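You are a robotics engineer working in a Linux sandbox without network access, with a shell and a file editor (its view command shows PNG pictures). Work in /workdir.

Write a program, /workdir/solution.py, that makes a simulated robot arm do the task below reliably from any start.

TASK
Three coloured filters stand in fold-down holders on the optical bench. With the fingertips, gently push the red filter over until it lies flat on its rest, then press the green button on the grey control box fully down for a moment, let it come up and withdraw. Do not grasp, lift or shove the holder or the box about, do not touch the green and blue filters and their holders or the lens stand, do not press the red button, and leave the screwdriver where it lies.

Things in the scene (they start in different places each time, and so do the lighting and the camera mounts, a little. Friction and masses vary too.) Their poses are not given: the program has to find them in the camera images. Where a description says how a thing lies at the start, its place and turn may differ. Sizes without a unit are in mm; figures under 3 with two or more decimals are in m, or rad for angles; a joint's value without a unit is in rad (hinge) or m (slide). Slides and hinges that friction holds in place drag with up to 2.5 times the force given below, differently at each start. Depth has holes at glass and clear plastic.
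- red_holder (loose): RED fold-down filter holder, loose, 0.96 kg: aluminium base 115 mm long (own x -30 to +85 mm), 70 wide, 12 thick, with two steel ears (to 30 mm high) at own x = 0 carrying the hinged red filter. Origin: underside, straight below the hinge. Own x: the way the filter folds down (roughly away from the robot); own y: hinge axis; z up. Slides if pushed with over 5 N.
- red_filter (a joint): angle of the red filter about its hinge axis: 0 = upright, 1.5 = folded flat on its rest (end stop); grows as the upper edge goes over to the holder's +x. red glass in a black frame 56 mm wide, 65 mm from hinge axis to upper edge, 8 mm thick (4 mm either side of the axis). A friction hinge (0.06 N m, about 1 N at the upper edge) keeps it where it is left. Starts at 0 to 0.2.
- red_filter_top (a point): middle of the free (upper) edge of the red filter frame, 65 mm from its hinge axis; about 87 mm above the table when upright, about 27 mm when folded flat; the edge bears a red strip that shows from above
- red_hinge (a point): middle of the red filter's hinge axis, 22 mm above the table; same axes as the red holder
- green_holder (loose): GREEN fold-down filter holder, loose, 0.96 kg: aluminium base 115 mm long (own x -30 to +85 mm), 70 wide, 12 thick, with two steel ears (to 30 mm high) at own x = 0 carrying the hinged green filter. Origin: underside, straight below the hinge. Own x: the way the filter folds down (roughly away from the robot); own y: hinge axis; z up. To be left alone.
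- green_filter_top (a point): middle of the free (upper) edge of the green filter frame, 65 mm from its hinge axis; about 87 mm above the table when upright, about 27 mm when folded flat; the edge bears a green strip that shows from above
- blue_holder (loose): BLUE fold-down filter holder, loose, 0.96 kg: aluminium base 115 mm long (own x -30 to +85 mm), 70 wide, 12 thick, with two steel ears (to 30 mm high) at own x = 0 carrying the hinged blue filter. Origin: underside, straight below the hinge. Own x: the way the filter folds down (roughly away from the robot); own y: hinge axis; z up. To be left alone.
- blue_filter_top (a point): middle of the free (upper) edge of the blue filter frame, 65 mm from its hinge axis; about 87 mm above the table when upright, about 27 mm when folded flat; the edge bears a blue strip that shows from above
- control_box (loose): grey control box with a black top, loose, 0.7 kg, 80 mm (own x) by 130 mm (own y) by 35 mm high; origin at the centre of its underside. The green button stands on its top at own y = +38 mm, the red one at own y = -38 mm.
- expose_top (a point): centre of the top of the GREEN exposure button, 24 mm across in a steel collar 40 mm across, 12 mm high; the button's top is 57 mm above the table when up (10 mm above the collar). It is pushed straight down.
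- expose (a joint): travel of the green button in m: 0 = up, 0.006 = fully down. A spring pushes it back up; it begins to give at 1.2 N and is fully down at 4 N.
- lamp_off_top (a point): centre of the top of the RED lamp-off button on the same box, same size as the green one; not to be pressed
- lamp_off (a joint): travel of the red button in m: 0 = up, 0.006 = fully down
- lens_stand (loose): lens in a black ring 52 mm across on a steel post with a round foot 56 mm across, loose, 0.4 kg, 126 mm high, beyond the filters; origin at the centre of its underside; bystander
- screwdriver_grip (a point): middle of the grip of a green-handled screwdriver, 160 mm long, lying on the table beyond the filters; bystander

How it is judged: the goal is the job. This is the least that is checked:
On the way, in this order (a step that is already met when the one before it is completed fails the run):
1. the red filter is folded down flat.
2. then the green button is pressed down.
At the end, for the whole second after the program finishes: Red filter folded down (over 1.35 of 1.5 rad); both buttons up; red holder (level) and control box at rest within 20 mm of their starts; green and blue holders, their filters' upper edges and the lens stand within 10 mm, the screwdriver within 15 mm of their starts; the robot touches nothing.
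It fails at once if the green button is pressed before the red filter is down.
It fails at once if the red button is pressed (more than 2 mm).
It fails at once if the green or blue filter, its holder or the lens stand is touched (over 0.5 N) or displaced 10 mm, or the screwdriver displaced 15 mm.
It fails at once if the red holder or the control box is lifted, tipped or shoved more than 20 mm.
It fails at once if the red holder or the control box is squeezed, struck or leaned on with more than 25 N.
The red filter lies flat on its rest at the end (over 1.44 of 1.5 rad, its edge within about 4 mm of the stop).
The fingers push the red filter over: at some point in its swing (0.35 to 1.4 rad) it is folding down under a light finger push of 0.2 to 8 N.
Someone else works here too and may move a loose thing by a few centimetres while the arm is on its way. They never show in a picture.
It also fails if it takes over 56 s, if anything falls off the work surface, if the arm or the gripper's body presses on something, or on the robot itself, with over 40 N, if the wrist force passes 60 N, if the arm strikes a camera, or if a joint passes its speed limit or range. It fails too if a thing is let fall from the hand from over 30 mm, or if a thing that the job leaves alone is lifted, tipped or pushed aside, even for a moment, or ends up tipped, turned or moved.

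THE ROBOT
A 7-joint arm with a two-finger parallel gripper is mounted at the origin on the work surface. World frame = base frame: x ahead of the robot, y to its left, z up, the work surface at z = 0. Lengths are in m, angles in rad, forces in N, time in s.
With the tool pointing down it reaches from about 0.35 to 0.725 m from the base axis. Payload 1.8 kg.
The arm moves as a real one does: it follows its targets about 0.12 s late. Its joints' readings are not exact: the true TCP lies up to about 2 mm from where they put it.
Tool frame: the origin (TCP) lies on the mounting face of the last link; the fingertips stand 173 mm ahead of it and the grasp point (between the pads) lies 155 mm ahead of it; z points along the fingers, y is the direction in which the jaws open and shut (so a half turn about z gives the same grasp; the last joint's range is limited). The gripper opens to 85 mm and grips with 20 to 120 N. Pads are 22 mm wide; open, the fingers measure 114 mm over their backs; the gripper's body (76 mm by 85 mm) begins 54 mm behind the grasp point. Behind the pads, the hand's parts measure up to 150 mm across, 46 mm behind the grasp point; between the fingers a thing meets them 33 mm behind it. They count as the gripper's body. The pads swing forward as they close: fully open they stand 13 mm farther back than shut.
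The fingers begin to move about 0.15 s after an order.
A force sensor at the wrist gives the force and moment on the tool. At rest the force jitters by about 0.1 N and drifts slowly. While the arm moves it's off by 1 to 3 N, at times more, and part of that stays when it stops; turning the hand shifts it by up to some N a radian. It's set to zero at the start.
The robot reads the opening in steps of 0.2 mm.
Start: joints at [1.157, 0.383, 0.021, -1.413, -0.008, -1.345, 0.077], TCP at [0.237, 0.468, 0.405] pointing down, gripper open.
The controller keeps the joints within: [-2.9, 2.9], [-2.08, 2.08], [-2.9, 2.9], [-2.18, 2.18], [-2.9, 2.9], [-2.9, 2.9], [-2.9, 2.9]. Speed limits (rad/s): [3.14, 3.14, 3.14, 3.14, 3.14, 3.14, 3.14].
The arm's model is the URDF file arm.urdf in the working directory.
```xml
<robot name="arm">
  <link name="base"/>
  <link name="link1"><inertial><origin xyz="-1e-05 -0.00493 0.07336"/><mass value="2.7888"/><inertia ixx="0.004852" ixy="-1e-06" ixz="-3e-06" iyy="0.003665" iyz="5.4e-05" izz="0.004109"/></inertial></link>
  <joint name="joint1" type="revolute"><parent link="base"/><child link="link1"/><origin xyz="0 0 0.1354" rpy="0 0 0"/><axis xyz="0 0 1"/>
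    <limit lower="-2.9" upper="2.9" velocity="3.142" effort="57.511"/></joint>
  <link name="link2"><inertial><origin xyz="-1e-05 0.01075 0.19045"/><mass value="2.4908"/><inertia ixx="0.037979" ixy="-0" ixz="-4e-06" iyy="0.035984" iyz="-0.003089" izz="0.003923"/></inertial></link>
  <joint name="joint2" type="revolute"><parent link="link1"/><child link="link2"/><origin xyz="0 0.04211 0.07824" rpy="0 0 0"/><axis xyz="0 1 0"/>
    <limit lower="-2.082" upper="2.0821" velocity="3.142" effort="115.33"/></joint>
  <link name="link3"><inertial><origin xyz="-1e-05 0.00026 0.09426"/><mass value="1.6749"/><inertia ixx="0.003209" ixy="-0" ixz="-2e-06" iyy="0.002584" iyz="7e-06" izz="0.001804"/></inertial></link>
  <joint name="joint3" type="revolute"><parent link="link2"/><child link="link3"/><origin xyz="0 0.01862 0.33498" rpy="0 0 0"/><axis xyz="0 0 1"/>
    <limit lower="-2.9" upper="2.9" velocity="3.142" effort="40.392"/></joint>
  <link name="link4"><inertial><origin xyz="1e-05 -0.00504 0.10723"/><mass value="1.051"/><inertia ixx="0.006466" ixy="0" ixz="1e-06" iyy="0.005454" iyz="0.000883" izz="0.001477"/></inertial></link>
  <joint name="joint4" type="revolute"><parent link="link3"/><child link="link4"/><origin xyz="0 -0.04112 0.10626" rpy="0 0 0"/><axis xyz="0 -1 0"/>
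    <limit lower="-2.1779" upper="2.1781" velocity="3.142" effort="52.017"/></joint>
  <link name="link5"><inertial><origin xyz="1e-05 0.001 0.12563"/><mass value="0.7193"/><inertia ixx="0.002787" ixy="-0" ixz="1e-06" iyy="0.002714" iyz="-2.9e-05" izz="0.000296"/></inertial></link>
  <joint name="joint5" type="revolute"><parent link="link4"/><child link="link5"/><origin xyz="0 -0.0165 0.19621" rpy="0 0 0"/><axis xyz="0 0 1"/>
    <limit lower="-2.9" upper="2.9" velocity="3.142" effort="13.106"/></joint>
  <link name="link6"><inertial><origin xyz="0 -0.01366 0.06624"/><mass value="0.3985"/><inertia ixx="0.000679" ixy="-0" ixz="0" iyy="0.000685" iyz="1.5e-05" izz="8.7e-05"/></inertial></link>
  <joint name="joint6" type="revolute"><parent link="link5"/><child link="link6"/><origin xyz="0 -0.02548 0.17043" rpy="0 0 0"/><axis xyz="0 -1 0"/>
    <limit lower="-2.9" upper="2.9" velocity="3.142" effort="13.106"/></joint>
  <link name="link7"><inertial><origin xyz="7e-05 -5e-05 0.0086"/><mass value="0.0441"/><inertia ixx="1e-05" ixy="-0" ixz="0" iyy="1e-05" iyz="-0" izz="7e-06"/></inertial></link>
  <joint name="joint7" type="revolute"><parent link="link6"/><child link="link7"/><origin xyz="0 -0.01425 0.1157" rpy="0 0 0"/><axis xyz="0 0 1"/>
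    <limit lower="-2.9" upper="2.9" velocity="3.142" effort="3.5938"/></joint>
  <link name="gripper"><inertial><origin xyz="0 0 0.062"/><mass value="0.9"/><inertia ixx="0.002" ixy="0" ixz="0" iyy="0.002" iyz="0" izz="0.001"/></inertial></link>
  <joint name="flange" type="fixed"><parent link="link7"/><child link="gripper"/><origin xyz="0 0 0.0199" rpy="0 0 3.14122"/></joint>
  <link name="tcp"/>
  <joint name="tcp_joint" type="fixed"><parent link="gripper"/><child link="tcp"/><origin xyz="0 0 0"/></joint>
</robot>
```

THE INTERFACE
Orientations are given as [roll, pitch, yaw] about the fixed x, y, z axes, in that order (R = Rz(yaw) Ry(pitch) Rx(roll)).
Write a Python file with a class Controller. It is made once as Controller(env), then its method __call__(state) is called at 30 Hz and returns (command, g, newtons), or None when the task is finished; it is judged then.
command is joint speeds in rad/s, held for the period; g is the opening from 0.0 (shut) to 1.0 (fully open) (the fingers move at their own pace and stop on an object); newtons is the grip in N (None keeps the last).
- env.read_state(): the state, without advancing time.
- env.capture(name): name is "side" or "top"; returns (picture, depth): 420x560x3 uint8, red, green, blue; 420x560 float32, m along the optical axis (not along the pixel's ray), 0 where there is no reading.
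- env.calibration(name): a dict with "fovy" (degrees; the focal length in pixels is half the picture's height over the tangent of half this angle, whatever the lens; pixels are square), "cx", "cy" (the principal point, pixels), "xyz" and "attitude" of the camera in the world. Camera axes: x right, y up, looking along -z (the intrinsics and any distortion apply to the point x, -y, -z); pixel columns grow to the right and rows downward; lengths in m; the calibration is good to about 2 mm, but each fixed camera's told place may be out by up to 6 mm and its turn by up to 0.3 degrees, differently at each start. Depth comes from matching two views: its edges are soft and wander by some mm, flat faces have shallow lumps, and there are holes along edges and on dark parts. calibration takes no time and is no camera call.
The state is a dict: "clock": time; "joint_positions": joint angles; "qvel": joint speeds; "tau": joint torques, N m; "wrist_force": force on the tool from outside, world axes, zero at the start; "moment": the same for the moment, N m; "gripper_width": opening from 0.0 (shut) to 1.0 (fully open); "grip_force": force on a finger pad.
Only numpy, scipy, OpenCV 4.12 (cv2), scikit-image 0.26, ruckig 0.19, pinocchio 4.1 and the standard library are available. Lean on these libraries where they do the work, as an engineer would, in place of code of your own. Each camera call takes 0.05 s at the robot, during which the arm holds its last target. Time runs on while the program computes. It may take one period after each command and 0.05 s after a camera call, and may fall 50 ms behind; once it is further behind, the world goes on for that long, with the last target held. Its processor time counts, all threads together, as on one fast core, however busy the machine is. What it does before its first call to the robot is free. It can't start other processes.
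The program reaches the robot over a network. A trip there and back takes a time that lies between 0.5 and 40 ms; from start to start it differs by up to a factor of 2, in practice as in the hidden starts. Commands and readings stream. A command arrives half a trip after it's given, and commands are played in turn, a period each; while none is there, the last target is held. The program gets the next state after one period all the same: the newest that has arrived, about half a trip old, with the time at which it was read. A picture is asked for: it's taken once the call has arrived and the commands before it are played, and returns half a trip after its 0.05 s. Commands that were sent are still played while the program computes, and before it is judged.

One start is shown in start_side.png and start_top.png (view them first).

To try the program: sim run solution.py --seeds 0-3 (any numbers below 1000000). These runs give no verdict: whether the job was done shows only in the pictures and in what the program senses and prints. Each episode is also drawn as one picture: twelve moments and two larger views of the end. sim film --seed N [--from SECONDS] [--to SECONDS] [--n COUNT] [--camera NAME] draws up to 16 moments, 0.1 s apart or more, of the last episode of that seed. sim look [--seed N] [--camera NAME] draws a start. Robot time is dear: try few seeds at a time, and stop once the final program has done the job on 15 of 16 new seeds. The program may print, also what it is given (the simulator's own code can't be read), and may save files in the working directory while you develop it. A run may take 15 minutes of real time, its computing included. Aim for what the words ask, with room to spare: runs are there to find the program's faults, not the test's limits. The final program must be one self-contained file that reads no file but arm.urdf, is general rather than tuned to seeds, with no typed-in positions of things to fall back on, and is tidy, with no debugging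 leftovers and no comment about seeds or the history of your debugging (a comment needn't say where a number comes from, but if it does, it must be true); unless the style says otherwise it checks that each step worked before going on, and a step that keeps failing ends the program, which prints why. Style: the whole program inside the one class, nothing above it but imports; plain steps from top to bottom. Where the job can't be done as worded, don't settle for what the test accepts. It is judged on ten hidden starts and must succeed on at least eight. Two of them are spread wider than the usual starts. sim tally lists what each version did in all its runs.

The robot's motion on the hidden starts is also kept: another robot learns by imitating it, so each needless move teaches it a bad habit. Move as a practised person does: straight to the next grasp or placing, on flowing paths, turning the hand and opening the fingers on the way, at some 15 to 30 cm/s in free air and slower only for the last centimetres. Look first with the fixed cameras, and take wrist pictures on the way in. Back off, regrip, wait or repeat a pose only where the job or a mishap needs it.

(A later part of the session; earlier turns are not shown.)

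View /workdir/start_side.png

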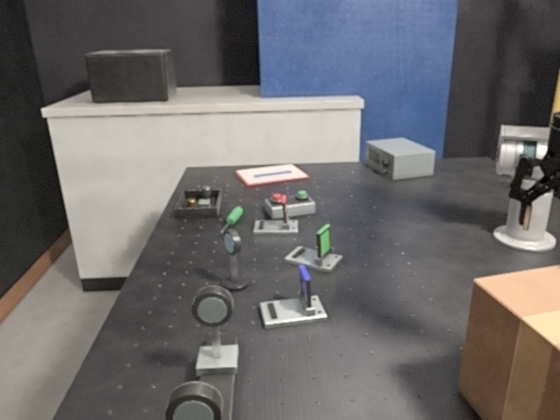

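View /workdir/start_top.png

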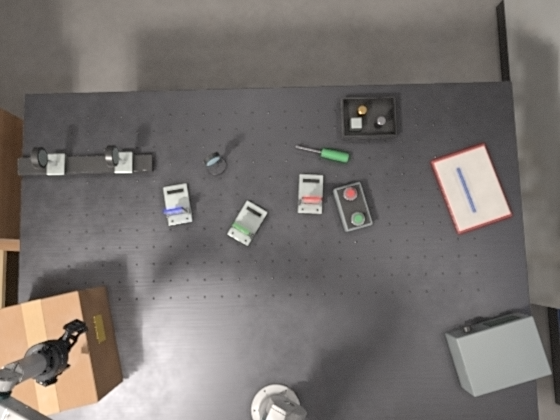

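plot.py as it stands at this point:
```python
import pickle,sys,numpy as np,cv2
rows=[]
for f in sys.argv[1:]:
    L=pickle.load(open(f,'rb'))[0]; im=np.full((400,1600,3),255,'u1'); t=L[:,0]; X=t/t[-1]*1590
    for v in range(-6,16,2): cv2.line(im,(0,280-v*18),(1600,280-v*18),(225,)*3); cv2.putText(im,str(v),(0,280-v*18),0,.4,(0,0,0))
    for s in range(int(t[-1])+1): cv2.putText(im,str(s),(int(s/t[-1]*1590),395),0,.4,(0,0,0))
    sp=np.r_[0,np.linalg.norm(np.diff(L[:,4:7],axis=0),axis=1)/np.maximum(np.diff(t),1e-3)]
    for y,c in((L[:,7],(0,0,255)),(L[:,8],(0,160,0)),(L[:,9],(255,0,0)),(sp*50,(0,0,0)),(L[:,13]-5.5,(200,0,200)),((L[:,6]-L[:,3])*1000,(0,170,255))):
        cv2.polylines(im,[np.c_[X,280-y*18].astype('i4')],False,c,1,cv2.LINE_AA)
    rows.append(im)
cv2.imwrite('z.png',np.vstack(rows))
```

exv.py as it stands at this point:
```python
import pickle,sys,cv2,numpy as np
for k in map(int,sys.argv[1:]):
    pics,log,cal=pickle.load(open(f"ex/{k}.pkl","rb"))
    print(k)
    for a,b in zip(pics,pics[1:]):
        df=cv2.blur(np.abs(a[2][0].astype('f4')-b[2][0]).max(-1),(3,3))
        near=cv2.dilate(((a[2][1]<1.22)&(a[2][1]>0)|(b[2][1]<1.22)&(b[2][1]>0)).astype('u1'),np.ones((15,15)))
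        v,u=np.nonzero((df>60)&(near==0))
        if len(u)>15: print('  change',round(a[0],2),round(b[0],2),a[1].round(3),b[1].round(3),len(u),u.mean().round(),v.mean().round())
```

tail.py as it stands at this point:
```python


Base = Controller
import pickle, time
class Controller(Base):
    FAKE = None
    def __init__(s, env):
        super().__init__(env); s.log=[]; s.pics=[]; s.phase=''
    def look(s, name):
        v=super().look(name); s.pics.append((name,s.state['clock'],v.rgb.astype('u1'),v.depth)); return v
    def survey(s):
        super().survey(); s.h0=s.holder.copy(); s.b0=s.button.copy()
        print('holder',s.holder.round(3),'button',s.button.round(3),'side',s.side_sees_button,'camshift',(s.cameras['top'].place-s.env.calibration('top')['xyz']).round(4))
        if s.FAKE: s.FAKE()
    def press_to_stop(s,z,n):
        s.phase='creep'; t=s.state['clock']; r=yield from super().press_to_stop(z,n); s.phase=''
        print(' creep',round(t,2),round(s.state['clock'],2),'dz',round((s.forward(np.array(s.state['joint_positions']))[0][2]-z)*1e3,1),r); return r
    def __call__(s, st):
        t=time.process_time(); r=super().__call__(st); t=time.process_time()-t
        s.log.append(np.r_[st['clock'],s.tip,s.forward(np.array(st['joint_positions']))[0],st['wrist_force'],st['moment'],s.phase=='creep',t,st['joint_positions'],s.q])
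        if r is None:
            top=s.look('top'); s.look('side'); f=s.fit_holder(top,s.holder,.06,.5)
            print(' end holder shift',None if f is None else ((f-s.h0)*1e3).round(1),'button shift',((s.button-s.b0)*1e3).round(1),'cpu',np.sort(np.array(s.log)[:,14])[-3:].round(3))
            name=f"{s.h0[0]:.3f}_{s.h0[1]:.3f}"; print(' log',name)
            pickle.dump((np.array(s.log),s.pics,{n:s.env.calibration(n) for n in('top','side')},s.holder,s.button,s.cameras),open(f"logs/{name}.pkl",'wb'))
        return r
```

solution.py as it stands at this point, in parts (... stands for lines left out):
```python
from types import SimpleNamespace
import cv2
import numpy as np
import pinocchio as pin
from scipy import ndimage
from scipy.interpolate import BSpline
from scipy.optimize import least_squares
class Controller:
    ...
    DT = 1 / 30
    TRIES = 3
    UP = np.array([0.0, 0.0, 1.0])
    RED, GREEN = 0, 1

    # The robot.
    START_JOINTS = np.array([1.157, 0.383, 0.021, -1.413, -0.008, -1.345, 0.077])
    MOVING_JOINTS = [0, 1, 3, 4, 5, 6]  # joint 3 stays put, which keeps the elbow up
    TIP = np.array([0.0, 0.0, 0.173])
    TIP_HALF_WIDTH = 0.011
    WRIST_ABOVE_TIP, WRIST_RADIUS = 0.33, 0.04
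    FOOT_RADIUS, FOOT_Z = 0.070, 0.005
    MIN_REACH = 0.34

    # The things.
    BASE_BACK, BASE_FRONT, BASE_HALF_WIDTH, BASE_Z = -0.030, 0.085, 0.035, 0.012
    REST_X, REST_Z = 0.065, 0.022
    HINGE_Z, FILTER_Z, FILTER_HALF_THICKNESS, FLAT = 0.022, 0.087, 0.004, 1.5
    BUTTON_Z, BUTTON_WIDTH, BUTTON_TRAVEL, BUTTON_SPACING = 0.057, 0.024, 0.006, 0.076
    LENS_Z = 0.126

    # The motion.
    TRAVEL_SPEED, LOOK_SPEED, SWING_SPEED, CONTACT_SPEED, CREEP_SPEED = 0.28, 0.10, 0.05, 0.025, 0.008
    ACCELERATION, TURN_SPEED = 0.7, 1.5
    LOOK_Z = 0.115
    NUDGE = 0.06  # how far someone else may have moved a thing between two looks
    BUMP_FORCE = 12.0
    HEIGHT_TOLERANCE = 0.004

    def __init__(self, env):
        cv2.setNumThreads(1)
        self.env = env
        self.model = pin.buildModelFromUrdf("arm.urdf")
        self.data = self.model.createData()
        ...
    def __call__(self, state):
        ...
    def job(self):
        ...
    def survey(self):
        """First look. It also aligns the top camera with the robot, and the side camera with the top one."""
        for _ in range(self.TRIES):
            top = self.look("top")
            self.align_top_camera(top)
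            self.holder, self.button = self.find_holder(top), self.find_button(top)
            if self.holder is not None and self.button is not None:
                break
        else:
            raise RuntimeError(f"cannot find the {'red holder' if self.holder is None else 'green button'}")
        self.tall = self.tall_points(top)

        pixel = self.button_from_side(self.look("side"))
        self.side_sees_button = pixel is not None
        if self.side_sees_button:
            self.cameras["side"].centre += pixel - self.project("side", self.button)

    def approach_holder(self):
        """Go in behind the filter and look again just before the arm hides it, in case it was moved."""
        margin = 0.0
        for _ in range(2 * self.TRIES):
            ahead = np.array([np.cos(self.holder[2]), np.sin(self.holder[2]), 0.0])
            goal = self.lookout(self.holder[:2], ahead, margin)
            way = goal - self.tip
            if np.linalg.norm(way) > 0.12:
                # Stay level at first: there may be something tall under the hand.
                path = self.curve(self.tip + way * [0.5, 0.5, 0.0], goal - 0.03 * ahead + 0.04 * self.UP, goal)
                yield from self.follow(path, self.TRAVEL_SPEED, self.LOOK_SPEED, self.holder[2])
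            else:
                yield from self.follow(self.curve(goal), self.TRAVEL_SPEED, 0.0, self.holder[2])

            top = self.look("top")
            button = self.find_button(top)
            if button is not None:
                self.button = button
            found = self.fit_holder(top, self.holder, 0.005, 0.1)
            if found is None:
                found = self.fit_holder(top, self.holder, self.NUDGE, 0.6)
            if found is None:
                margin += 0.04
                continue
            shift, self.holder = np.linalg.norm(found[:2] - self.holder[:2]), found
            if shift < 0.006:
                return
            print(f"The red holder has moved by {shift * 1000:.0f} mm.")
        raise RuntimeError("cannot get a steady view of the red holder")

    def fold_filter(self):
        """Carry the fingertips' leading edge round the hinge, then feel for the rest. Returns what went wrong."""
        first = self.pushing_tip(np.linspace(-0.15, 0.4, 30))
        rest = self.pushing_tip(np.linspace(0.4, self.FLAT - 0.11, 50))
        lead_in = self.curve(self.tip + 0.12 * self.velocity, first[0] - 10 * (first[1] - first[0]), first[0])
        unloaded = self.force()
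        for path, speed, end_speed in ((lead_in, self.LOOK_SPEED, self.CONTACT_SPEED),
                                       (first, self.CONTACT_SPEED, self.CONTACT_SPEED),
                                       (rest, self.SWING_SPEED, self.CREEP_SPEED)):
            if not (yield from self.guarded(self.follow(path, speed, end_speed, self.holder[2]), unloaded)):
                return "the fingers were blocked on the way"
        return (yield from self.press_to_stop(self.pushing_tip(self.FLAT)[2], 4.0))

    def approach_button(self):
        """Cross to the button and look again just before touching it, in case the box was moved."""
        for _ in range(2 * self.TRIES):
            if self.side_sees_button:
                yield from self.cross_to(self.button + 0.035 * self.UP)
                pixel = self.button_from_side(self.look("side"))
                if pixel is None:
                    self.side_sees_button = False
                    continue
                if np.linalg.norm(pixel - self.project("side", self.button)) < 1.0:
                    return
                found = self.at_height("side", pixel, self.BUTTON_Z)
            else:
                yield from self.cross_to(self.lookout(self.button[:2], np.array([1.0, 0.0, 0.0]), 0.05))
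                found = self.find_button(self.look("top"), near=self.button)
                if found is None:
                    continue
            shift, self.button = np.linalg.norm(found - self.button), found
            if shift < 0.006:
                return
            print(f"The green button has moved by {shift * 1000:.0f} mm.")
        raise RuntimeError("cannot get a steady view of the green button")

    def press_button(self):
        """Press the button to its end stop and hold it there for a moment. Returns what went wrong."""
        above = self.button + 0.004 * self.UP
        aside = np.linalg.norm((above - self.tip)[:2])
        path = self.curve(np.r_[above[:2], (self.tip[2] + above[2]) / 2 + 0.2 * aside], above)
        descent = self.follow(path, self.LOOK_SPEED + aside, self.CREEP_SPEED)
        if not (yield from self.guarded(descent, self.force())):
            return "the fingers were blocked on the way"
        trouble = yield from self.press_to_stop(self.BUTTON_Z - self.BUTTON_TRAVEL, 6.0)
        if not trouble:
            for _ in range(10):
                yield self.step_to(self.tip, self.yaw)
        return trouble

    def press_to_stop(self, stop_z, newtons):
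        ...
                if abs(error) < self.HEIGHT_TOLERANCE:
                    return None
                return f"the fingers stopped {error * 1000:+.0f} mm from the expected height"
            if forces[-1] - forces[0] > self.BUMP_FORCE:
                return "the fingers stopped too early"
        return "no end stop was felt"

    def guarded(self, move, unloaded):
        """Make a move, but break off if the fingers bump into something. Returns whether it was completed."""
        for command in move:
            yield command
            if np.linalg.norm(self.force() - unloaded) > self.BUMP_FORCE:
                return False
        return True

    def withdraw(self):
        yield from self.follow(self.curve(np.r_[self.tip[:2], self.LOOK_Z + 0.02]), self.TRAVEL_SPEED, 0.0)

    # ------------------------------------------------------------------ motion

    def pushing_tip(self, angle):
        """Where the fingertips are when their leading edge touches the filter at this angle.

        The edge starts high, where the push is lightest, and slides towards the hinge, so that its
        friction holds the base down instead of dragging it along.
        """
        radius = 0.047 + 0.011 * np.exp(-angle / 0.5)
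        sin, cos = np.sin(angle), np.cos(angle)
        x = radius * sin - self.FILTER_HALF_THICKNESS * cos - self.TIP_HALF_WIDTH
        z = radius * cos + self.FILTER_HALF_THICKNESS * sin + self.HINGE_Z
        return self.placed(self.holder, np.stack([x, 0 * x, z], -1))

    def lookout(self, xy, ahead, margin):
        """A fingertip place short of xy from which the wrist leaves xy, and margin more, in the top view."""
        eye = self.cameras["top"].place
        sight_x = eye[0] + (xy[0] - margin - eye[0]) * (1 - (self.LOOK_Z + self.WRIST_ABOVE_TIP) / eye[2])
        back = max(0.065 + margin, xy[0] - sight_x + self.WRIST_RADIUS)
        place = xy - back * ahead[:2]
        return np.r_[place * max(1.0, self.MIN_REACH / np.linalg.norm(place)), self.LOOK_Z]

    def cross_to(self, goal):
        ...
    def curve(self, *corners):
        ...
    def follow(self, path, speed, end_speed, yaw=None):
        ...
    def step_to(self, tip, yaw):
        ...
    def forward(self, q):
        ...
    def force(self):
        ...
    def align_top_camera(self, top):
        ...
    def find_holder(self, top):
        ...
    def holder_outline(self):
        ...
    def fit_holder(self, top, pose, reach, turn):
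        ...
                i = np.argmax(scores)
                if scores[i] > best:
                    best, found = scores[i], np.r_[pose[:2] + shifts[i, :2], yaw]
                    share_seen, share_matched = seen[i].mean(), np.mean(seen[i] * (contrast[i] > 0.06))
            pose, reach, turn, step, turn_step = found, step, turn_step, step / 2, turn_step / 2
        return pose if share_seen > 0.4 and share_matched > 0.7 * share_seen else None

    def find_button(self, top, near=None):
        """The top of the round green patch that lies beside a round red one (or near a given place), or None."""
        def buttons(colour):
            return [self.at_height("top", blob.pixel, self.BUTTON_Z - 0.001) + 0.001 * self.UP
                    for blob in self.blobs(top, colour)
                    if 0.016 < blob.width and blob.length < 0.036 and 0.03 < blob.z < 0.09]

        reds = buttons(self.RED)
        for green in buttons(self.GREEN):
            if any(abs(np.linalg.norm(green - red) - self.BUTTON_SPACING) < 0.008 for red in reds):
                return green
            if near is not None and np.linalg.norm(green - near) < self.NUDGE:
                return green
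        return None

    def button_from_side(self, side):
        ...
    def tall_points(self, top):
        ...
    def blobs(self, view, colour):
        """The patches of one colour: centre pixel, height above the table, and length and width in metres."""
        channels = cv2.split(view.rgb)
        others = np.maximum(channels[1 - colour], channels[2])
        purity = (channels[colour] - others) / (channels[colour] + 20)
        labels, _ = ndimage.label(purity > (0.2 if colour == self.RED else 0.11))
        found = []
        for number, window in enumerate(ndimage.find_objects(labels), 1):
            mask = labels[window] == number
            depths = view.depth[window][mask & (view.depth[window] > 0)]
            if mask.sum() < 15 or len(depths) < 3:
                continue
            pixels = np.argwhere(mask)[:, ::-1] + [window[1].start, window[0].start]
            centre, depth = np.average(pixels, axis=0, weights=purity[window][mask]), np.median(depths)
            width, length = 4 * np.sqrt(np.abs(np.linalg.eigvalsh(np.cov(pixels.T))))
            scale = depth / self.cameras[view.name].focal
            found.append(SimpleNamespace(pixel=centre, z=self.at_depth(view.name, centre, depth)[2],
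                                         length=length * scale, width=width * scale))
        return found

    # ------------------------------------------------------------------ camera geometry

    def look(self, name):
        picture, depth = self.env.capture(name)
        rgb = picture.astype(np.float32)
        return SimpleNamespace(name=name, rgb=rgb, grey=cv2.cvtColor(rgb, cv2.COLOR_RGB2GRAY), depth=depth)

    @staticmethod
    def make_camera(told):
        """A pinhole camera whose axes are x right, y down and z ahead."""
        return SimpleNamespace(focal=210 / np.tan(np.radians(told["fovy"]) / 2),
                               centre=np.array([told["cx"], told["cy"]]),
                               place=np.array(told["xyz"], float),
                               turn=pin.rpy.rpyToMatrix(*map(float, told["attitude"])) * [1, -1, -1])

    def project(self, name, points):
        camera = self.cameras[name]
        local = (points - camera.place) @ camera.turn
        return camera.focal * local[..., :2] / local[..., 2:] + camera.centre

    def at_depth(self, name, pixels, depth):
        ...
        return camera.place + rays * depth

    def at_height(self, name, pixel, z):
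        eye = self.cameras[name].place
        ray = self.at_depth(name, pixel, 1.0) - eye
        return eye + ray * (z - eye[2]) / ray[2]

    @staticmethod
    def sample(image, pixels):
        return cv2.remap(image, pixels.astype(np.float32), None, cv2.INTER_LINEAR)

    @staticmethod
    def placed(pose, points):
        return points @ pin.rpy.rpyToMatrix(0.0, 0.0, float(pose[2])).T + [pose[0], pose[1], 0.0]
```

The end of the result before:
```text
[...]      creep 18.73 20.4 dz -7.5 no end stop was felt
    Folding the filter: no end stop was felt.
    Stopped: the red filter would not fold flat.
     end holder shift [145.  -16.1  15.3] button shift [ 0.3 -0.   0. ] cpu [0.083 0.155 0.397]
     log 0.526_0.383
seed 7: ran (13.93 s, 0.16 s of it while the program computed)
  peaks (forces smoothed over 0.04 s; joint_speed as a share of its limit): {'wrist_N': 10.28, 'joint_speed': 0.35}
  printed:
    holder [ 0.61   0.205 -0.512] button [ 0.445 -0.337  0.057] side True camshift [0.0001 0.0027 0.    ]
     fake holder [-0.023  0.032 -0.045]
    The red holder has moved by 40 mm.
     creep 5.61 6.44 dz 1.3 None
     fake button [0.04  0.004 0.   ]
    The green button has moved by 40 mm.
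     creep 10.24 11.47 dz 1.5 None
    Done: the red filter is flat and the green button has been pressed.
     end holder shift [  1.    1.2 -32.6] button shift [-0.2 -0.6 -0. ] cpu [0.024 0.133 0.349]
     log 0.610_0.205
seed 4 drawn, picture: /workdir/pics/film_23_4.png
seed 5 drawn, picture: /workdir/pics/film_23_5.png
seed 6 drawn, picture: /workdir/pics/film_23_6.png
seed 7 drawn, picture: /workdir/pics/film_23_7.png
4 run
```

```bash
cd /workdir; python plot.py logs/0.526*; cp z.png z2.png; python - <<'E'
import pickle,numpy as np,cv2
L,pics,cal,h,b,cams=pickle.load(open('logs/0.526_0.383.pkl','rb'))
r=[cv2.resize(p[2][120:250,80:210,::-1],(260,260),interpolation=cv2.INTER_CUBIC) for p in pics if p[0]=='top'][:6]
z=cv2.imread('z2.png'); r=np.hstack(r); cv2.imwrite('z.png',np.vstack([z[:,:r.shape[1]],r]))
np.set_printoptions(precision=3,suppress=True,linewidth=200)
print(L[(L[:,0]>2.8)&(L[:,0]<5.2)][::2,:13])
E
sim film --seed 6 --from 2.9 --to 5.6 --n 12 --camera side
```

View /workdir/z.png

View /workdir/pics/film_23_6.png

```text
[[ 2.817  0.506  0.385  0.082  0.503  0.386  0.082  1.226 -0.342  0.189  0.054 -0.103  0.019]
 [ 2.883  0.507  0.385  0.081  0.505  0.385  0.082 -0.118 -0.661 -0.326 -0.024 -0.002  0.018]
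 [ 2.95   0.509  0.385  0.081  0.506  0.386  0.081 -0.27  -0.431 -0.342 -0.013  0.004  0.011]
 [ 3.017  0.511  0.385  0.08   0.507  0.386  0.081 -0.022 -0.345  0.033 -0.008 -0.003  0.012]
 [ 3.083  0.512  0.385  0.08   0.509  0.385  0.081  0.36  -0.025  0.036 -0.018  0.005  0.014]
 [ 3.15   0.514  0.384  0.079  0.51   0.385  0.08   0.088  0.365  0.428 -0.028 -0.003  0.013]
 [ 3.217  0.515  0.384  0.079  0.512  0.385  0.08   0.555 -0.247  0.778 -0.011  0.002  0.019]
 [ 3.283  0.517  0.384  0.078  0.513  0.385  0.079  0.109 -0.583  0.124 -0.01  -0.007  0.014]
 [ 3.35   0.518  0.384  0.078  0.514  0.385  0.079 -0.091  0.206  0.639  0.002  0.033  0.024]
 [ 3.417  0.52   0.384  0.077  0.514  0.384  0.078 -1.271 -0.623  1.776 -0.029  0.229  0.013]
 [ 3.483  0.522  0.383  0.076  0.515  0.385  0.077 -2.162 -1.405  1.866 -0.18   0.412  0.002]
 [ 3.55   0.523  0.383  0.076  0.516  0.386  0.077 -0.649 -1.231 -0.181 -0.052  0.136  0.015]
 [ 3.617  0.525  0.383  0.075  0.517  0.387  0.076 -2.991 -0.769  2.77  -0.028  0.484  0.005]
 [ 3.683  0.526  0.383  0.074  0.52   0.386  0.076 -2.976  0.182  2.588  0.041  0.426 -0.005]
 [ 3.75   0.528  0.383  0.074  0.522  0.386  0.075 -2.361 -0.335  2.342  0.065  0.399 -0.   ]
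 [ 3.817  0.529  0.383  0.073  0.524  0.385  0.075 -1.876 -0.423  2.265  0.081  0.339  0.02 ]
 [ 3.883  0.531  0.382  0.072  0.526  0.384  0.074 -2.084  0.179  2.11   0.082  0.368 -0.004]
 [ 3.95   0.532  0.382  0.071  0.528  0.384  0.073 -1.608  0.442  1.945  0.083  0.364  0.013]
 [ 4.017  0.534  0.382  0.07   0.529  0.383  0.072 -2.095 -0.166  2.019  0.065  0.377  0.004]
 [ 4.083  0.537  0.382  0.068  0.531  0.383  0.071 -2.831 -0.464  2.735  0.029  0.417  0.015]
 [ 4.15   0.54   0.381  0.066  0.533  0.383  0.07  -1.961  0.07   2.406  0.02   0.434  0.011]
 [ 4.217  0.543  0.381  0.064  0.536  0.382  0.068 -2.002  0.337  2.681  0.051  0.393  0.006]
 [ 4.283  0.545  0.381  0.062  0.539  0.382  0.066 -1.786  0.907  2.344  0.051  0.372  0.015]
 [ 4.35   0.548  0.381  0.06   0.542  0.381  0.064 -1.862  0.748  2.651  0.042  0.369  0.011]
 [ 4.417  0.55   0.38   0.057  0.544  0.38   0.062 -2.571  0.509  2.078  0.036  0.368  0.008]
 [ 4.483  0.552  0.38   0.054  0.547  0.38   0.06  -1.934 -0.472  2.086  0.039  0.371  0.012]
 [ 4.55   0.554  0.38   0.052  0.549  0.38   0.057 -2.664 -0.129  2.57   0.044  0.372  0.014]
 [ 4.617  0.556  0.38   0.049  0.551  0.38   0.055 -2.248 -0.284  2.865  0.015  0.404  0.011]
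 [ 4.683  0.557  0.38   0.046  0.553  0.379  0.052 -2.701 -0.465  2.819  0.03   0.376  0.004]
 [ 4.75   0.559  0.379  0.043  0.555  0.379  0.049 -1.953 -0.513  2.781  0.01   0.378  0.01 ]
 [ 4.817  0.56   0.379  0.04   0.556  0.379  0.046 -1.669  0.051  2.354  0.01   0.358  0.015]
 [ 4.883  0.561  0.379  0.037  0.558  0.379  0.043 -1.313  0.363  1.198  0.029  0.323 -0.002]
 [ 4.95   0.561  0.379  0.035  0.559  0.379  0.04  -2.037 -0.056  1.711  0.011  0.332  0.003]
 [ 5.017  0.561  0.379  0.034  0.56   0.379  0.037 -1.586  0.315  1.947  0.028  0.309  0.001]
 [ 5.083  0.561  0.379  0.033  0.561  0.379  0.035 -1.391 -0.487  1.049  0.015  0.297  0.005]
 [ 5.15   0.561  0.379  0.033  0.561  0.379  0.034 -1.861 -0.263  1.18  -0.025  0.338  0.004]]
picture: /workdir/pics/part_1_6.png
```

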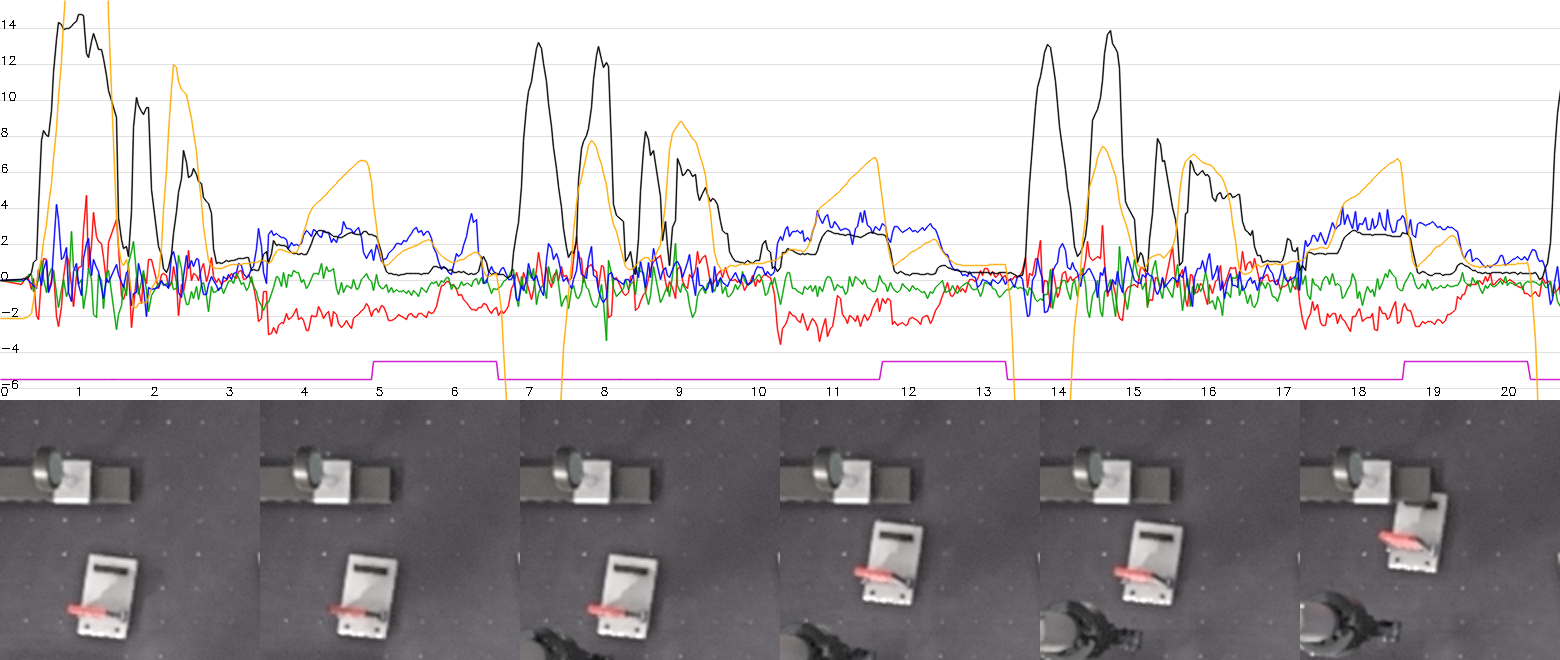

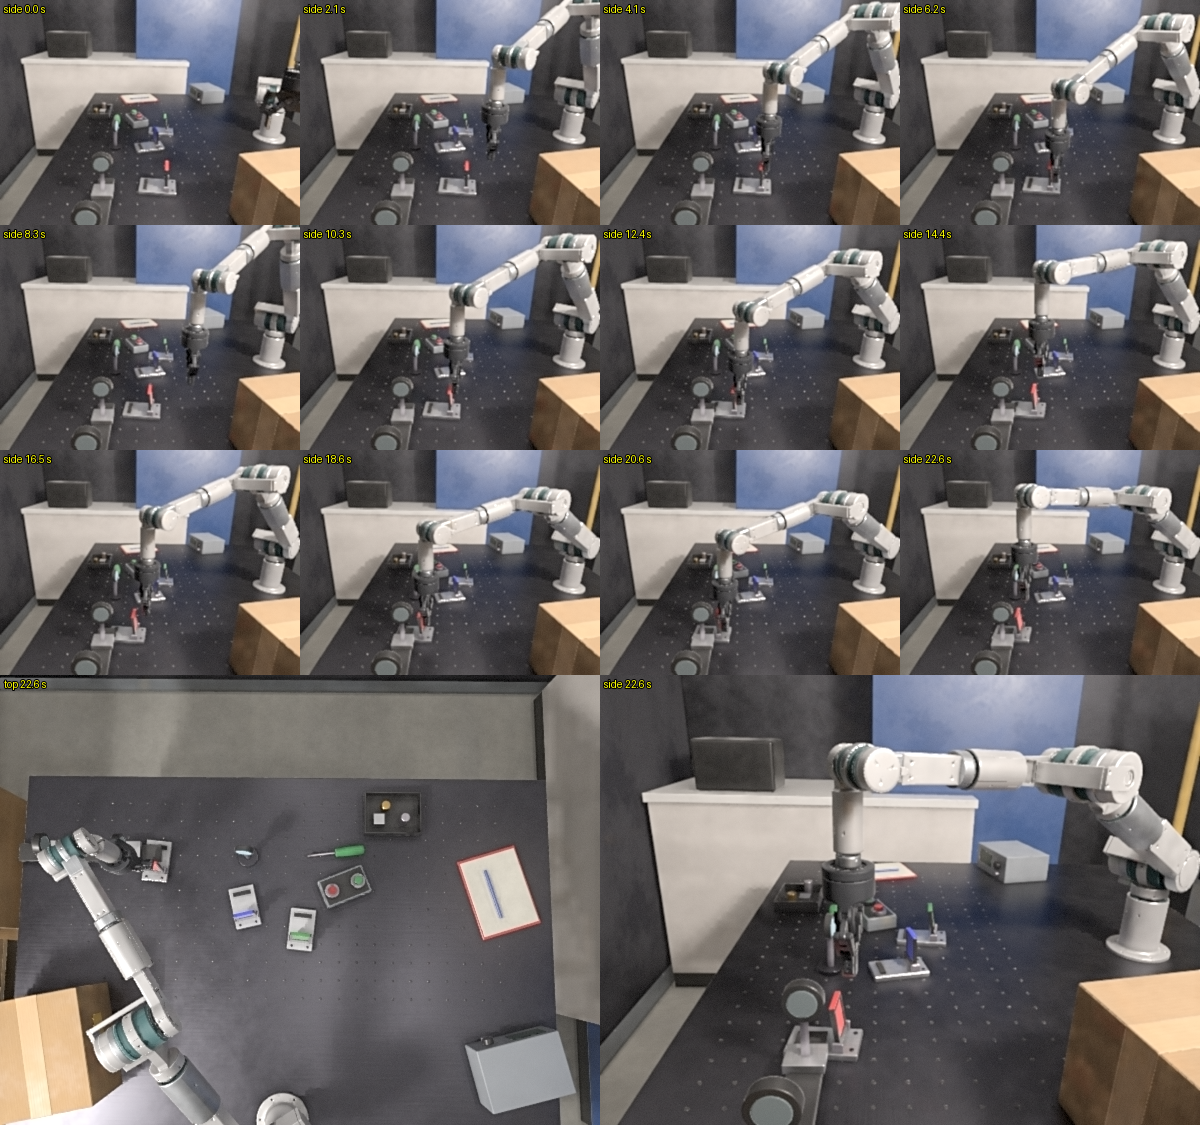

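```bash
cd /workdir; cat > ed2.py <<'E'
s=open('solution.py').read()
def rep(a,b):
    global s
    assert s.count(a)==1,a
    s=s.replace(a,b)
def between(a,b,new):
    global s
    i=s.index(a); j=s.index(b); s=s[:i]+new+s[j:]
rep('    TIP_HALF_WIDTH = 0.011\n','')
rep('''    HINGE_Z, FILTER_Z, FILTER_HALF_THICKNESS, FLAT = 0.022, 0.087, 0.004, 1.5
''','''    HINGE_Z, FILTER_LENGTH, FILTER_Z, FLAT = 0.022, 0.065, 0.087, 1.5
    HALF_EDGE = 0.004 / FILTER_LENGTH  # the angle from the middle of the upper edge to its corners
''')
rep("0.28, 0.10, 0.05, 0.025, 0.008","0.28, 0.12, 0.05, 0.022, 0.008")
rep("CONTACT_SPEED, CREEP_SPEED =","ROLL_SPEED, CREEP_SPEED =")
rep("    LOOK_Z = 0.115\n","    LOOK_Z = 0.125\n    TIP_SETBACK = 0.005  # the fingertips' middle rests this far behind the filter's corner\n")
rep("    BUMP_FORCE = 12.0\n","    HOLD_FORCE, BUMP_FORCE = 6.5, 15.0\n    GIVE = 0.0006  # m/s that the fingertips give way for each newton too much\n")
rep('''        self.tall = self.tall_points(top)
''','''        self.angle = self.filter_angle(top, 0.1)
        self.tall = self.tall_points(top)
''')
rep('''            if shift < 0.006:
                return
            print(f"The red holder''','''            if shift < 0.006:
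                self.angle = self.filter_angle(top, self.angle)
                return
            print(f"The red holder''')
between('    def fold_filter','    def approach_button','''    def fold_filter(self):
        """Rest the fingertips on the filter's upper edge and roll it over. Returns what went wrong.

        A level push can slide the holder before a stiff hinge turns. So the fingers bear down on the
        edge while it is steep, which holds the base in place, and ease off as it goes over.
        """
        bearing, radius = self.angle - self.HALF_EDGE, self.FILTER_LENGTH + 0.005
        above = self.tip_on_edge(bearing, radius)
        path = self.curve(self.tip + 0.1 * self.velocity, above + 0.018 * self.UP, above)
        if not (yield from self.guarded(self.follow(path, self.LOOK_SPEED, self.CREEP_SPEED, self.holder[2]))):
            return "the fingers were blocked on the way"

        # Come down on the edge.
        forces = []
        while len(forces) < 9 or forces[-1] - np.median(forces[3:9]) < 0.4 * self.hold_force(bearing) - 0.3:
            radius -= self.CREEP_SPEED * self.DT
            yield self.step_to(self.tip_on_edge(bearing, radius), self.yaw)
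            forces.append(self.force()[2])
            if radius < self.FILTER_LENGTH - 0.006:
                return "its upper edge was not felt"
        unloaded = np.median(forces[3:9])

        # Swing round the hinge, letting the radius give so as to keep the force.
        stop_z = self.tip_on_edge(self.FLAT - self.HALF_EDGE, self.FILTER_LENGTH)[2]
        speed = 0.0
        while self.tip[2] > stop_z + 0.006:
            load = self.force()[2] - unloaded
            if load > self.BUMP_FORCE:
                return "it jammed"
            speed = min(speed + 0.1 * self.DT, np.interp(bearing, [0.3, 0.7], [self.ROLL_SPEED, self.SWING_SPEED]),
                        self.CREEP_SPEED + 5 * (self.tip[2] - stop_z - 0.006))
            bearing += speed / radius * self.DT
            radius += self.GIVE * (load - self.hold_force(bearing)) * self.DT
            yield self.step_to(self.tip_on_edge(bearing, radius), self.yaw)
        return (yield from self.press_to_stop(stop_z, 4.0))

    def hold_force(self, bearing):
        return np.interp(bearing, [0.2, 0.55], [self.HOLD_FORCE, 0.0])

''')
between('    def pushing_tip','    def lookout','''    def tip_on_edge(self, bearing, radius):
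        """Where the fingertips are when they rest on a corner at this angle and distance from the hinge."""
        x, z = radius * np.sin(bearing) - self.TIP_SETBACK, radius * np.cos(bearing) + self.HINGE_Z
        return self.placed(self.holder, np.array([x, 0.0, z]))

''')
rep("self.guarded(descent, self.force())","self.guarded(descent)")
rep('''move, unloaded):''','move):')
rep('''        for command in move:
''','''        unloaded = self.force()
        for command in move:
''')
rep("self.LOOK_Z + 0.02]","self.LOOK_Z + 0.01]")
rep('''    def find_button(self''','''    def filter_angle(self, top, last_known):
        """The filter's angle, from where the red ends along the arc that its upper edge sweeps."""
        angles, y = np.meshgrid(np.arange(-0.5, self.FLAT, 0.01), np.linspace(-0.015, 0.015, 7))
        arc = np.stack([self.FILTER_LENGTH * np.sin(angles), y, self.HINGE_Z + self.FILTER_LENGTH * np.cos(angles)], -1)
        redness = self.sample(self.purity(top, self.RED), self.project("top", self.placed(self.holder, arc))).mean(0)
        if redness.max() < 0.2:
            return last_known
        first, last = angles[0, redness > 0.6 * redness.max()][[0, -1]]
        # The glass shows from the edge to the angle at which the camera would see it edge-on.
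        eye = self.cameras["top"].place - np.r_[self.holder[:2], self.HINGE_Z]
        edge_on = np.arctan2(eye[0] * np.cos(self.holder[2]) + eye[1] * np.sin(self.holder[2]), eye[2])
        return max(0.0, last - self.HALF_EDGE if last - edge_on > edge_on - first else first + self.HALF_EDGE)

    def find_button(self''')
rep('''        channels = cv2.split(view.rgb)
        others = np.maximum(channels[1 - colour], channels[2])
        purity = (channels[colour] - others) / (channels[colour] + 20)
''','''        purity = self.purity(view, colour)
''')
rep('''    # ------------------------------------------------------------------ camera geometry
''','''    @staticmethod
    def purity(view, colour):
        """How much each pixel's red (or green) outweighs its other channels."""
        channels = cv2.split(view.rgb)
        return (channels[colour] - np.maximum(channels[1 - colour], channels[2])) / (channels[colour] + 20)

    # ------------------------------------------------------------------ camera geometry
''')
open('solution.py','w').write(s)
E
python ed2.py; mkdir -p old; mv logs/* old/; cat > off2.py <<'E'
import pickle,glob,numpy as np,cv2
from solution import Controller as C
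class Env:
    def calibration(s,n): return s.cal[n]
    def capture(s,n): return s.p[n]
S=[]
for k in range(10,16):
    p,_,cal=pickle.load(open(f"ex/{k}.pkl","rb")); S.append((cal,[x[2] for x in p[:12:2]],p[0][3]))
for f in sorted(glob.glob('old/*'))[1:3]:
    L,p,cal,*_=pickle.load(open(f,'rb')); S.append((cal,[x[2:] for x in p if x[0]=='top'],p[1][2:]))
ims=[]
for cal,tops,side in S:
    e=Env(); e.cal=cal; e.p={'top':tops[0],'side':side}; c=C(e); c.survey(); out=[]
    im=cv2.resize(side[0],None,fx=6,fy=6,interpolation=cv2.INTER_CUBIC); a=c.angle
    P=c.project('side',c.placed(c.holder,np.array([[0,.028,.022],[.065*np.sin(a),.028,.022+.065*np.cos(a)],[.065*np.sin(a),-.028,.022+.065*np.cos(a)]])))
    P=((P+.5)*6).astype('i4'); cv2.polylines(im,[P+[40,0]],False,(255,255,0)); u,v=P[0]; ims.append(im[v-280:v+60,u-100:u+120,::-1])
    for t in tops:
        e.p['top']=t; v=c.look('top'); h=c.fit_holder(v,c.holder,.06,.5)
        if h is not None: c.holder=h; out.append(round(float(c.filter_angle(v,-1)),3))
    print(c.holder.round(3),out)
cv2.imwrite('z.png',np.hstack(ims))
E
python off2.py
```

View /workdir/z.png

```text
[ 0.513  0.247 -0.375] [0.088, 0.078, 0.078, 0.088, 0.088, 0.068]
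[ 0.487  0.108 -0.1  ] [0.138, 0.138, 0.138, 0.138, 0.138, 0.128]
[0.515 0.038 0.175] [0.138, 0.138, 0.138, 0.138, 0.138, 0.128]
[ 0.5    0.018 -0.125] [0.198, 0.208, 0.198, 0.198, 0.198, 0.188]
[0.386 0.242 0.125] [0.188, 0.188, 0.188, 0.178, 0.178, 0.168]
[ 0.645 -0.069 -0.1  ] [0.118, 0.118, 0.118, 0.118, 0.118, 0.118]
[ 0.671  0.367 -0.1  ] [0.078, 0.058, 0.078, 0.128, 0.128, 0.158, 0.158, -1.0]
[ 0.611  0.206 -0.537] [0.118, 0.118, 0.118, 1.428]
```

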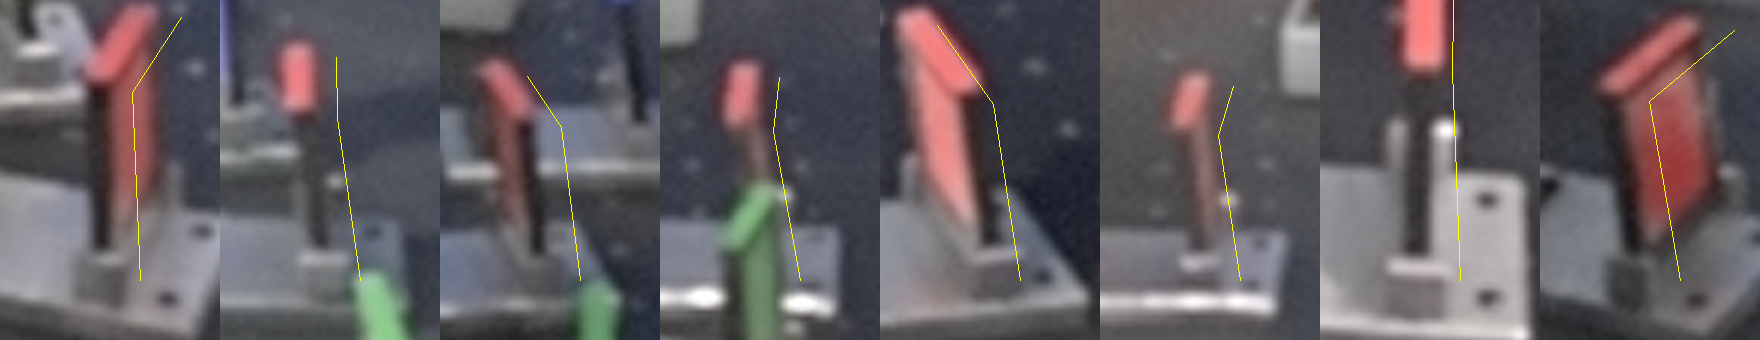

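```bash
cd /workdir; cat > ed3.py <<'E'
exec(open('ed2.py').read().split("rep('    TIP_HALF")[0])
rep('''        return max(0.0, last - self.HALF_EDGE if last - edge_on > edge_on - first else first + self.HALF_EDGE)
''','''        spread = 1.5 * self.HALF_EDGE  # half the edge's width, and some blur
        return max(0.0, last - spread if last - edge_on > edge_on - first else first + spread)
''')
rep('''        forces = []
        while len(forces) < 9 or forces[-1] - np.median(forces[3:9]) < 0.4 * self.hold_force(bearing) - 0.3:
''','''        forces, touch = [], min(2.5, self.hold_force(bearing) - 1.0)
        while len(forces) < 9 or forces[-1] - np.median(forces[3:9]) < touch:
''')
open('solution.py','w').write(s)
E
python ed3.py
sed -i "s/print(' creep',/print(' angle',round(s.angle,2),'tip in holder',(s.placed([0,0,-s.holder[2]],s.tip-np.r_[s.holder[:2],0])*1e3).round(1) if z<.04 else '','creep',/" tail.py
cat solution.py tail.py > dev.py; sim run dev.py --seeds 6,0,3,2; python plot.py logs/*
```

View /workdir/z.png

```text
seed 6: ran (13.72 s, 0.22 s of it while the program computed)
  peaks (forces smoothed over 0.04 s; joint_speed as a share of its limit): {'wrist_N': 11.09, 'joint_speed': 0.32}
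  printed:
    holder [ 0.526  0.383 -0.112] button [ 0.645 -0.198  0.057] side True camshift [0.0026 0.0038 0.    ]
     angle 0.05 tip in holder [64.3 -0.  29.5] creep 5.78 6.65 dz 1.6 None
     angle 0.05 tip in holder  creep 9.92 11.18 dz 1.9 None
    Done: the red filter is flat and the green button has been pressed.
     end holder shift [ 0.6 -0.6 12.5] button shift [0.2 0.1 0. ] cpu [0.02  0.035 0.419]
     log 0.526_0.383
seed 0: ran (13.22 s, 0.32 s of it while the program computed)
  peaks (forces smoothed over 0.04 s; joint_speed as a share of its limit): {'wrist_N': 12.0, 'joint_speed': 0.33}
  printed:
    holder [ 0.513  0.247 -0.375] button [ 0.573 -0.124  0.057] side True camshift [-0.0041 -0.0041  0.    ]
     angle 0.06 tip in holder [63.2 -0.  29.6] creep 6.13 7.0 dz 1.5 None
     angle 0.06 tip in holder  creep 9.46 10.69 dz 1.6 None
    Done: the red filter is flat and the green button has been pressed.
     end holder shift [  1.2   1.2 -25. ] button shift [-0.2  0.1  0. ] cpu [0.024 0.038 0.481]
     log 0.513_0.247
seed 3: ran (13.82 s, 0.34 s of it while the program computed)
  peaks (forces smoothed over 0.04 s; joint_speed as a share of its limit): {'wrist_N': 11.14, 'joint_speed': 0.21}
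  printed:
    holder [0.514 0.038 0.175] button [ 0.52  -0.301  0.057] side True camshift [0.0003 0.0041 0.    ]
     angle 0.1 tip in holder [61.5  0.  29.6] creep 6.72 7.58 dz 1.3 None
     angle 0.1 tip in holder  creep 10.05 11.28 dz 1.6 None
    Done: the red filter is flat and the green button has been pressed.
     end holder shift [ 0. -0. -0.] button shift [ 0.1 -0.2  0. ] cpu [0.032 0.032 0.513]
     log 0.514_0.038
seed 2: ran (13.18 s, 0.17 s of it while the program computed)
  peaks (forces smoothed over 0.04 s; joint_speed as a share of its limit): {'wrist_N': 9.92, 'joint_speed': 0.22}
  printed:
    holder [ 0.499  0.018 -0.125] button [ 0.555 -0.26   0.057] side True camshift [-0.0066 -0.0014  0.    ]
     angle 0.15 tip in holder [61.1  0.  29.7] creep 6.49 7.33 dz 1.3 None
     angle 0.15 tip in holder  creep 9.49 10.72 dz 1.7 None
    Done: the red filter is flat and the green button has been pressed.
     end holder shift [ 0.  -0.6 -0. ] button shift [0. 0. 0.] cpu [0.011 0.033 0.528]
     log 0.499_0.018
seed 0 drawn, picture: /workdir/pics/film_27_0.png
seed 2 drawn, picture: /workdir/pics/film_27_2.png
seed 3 drawn, picture: /workdir/pics/film_27_3.png
seed 6 drawn, picture: /workdir/pics/film_27_6.png
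4 run
```

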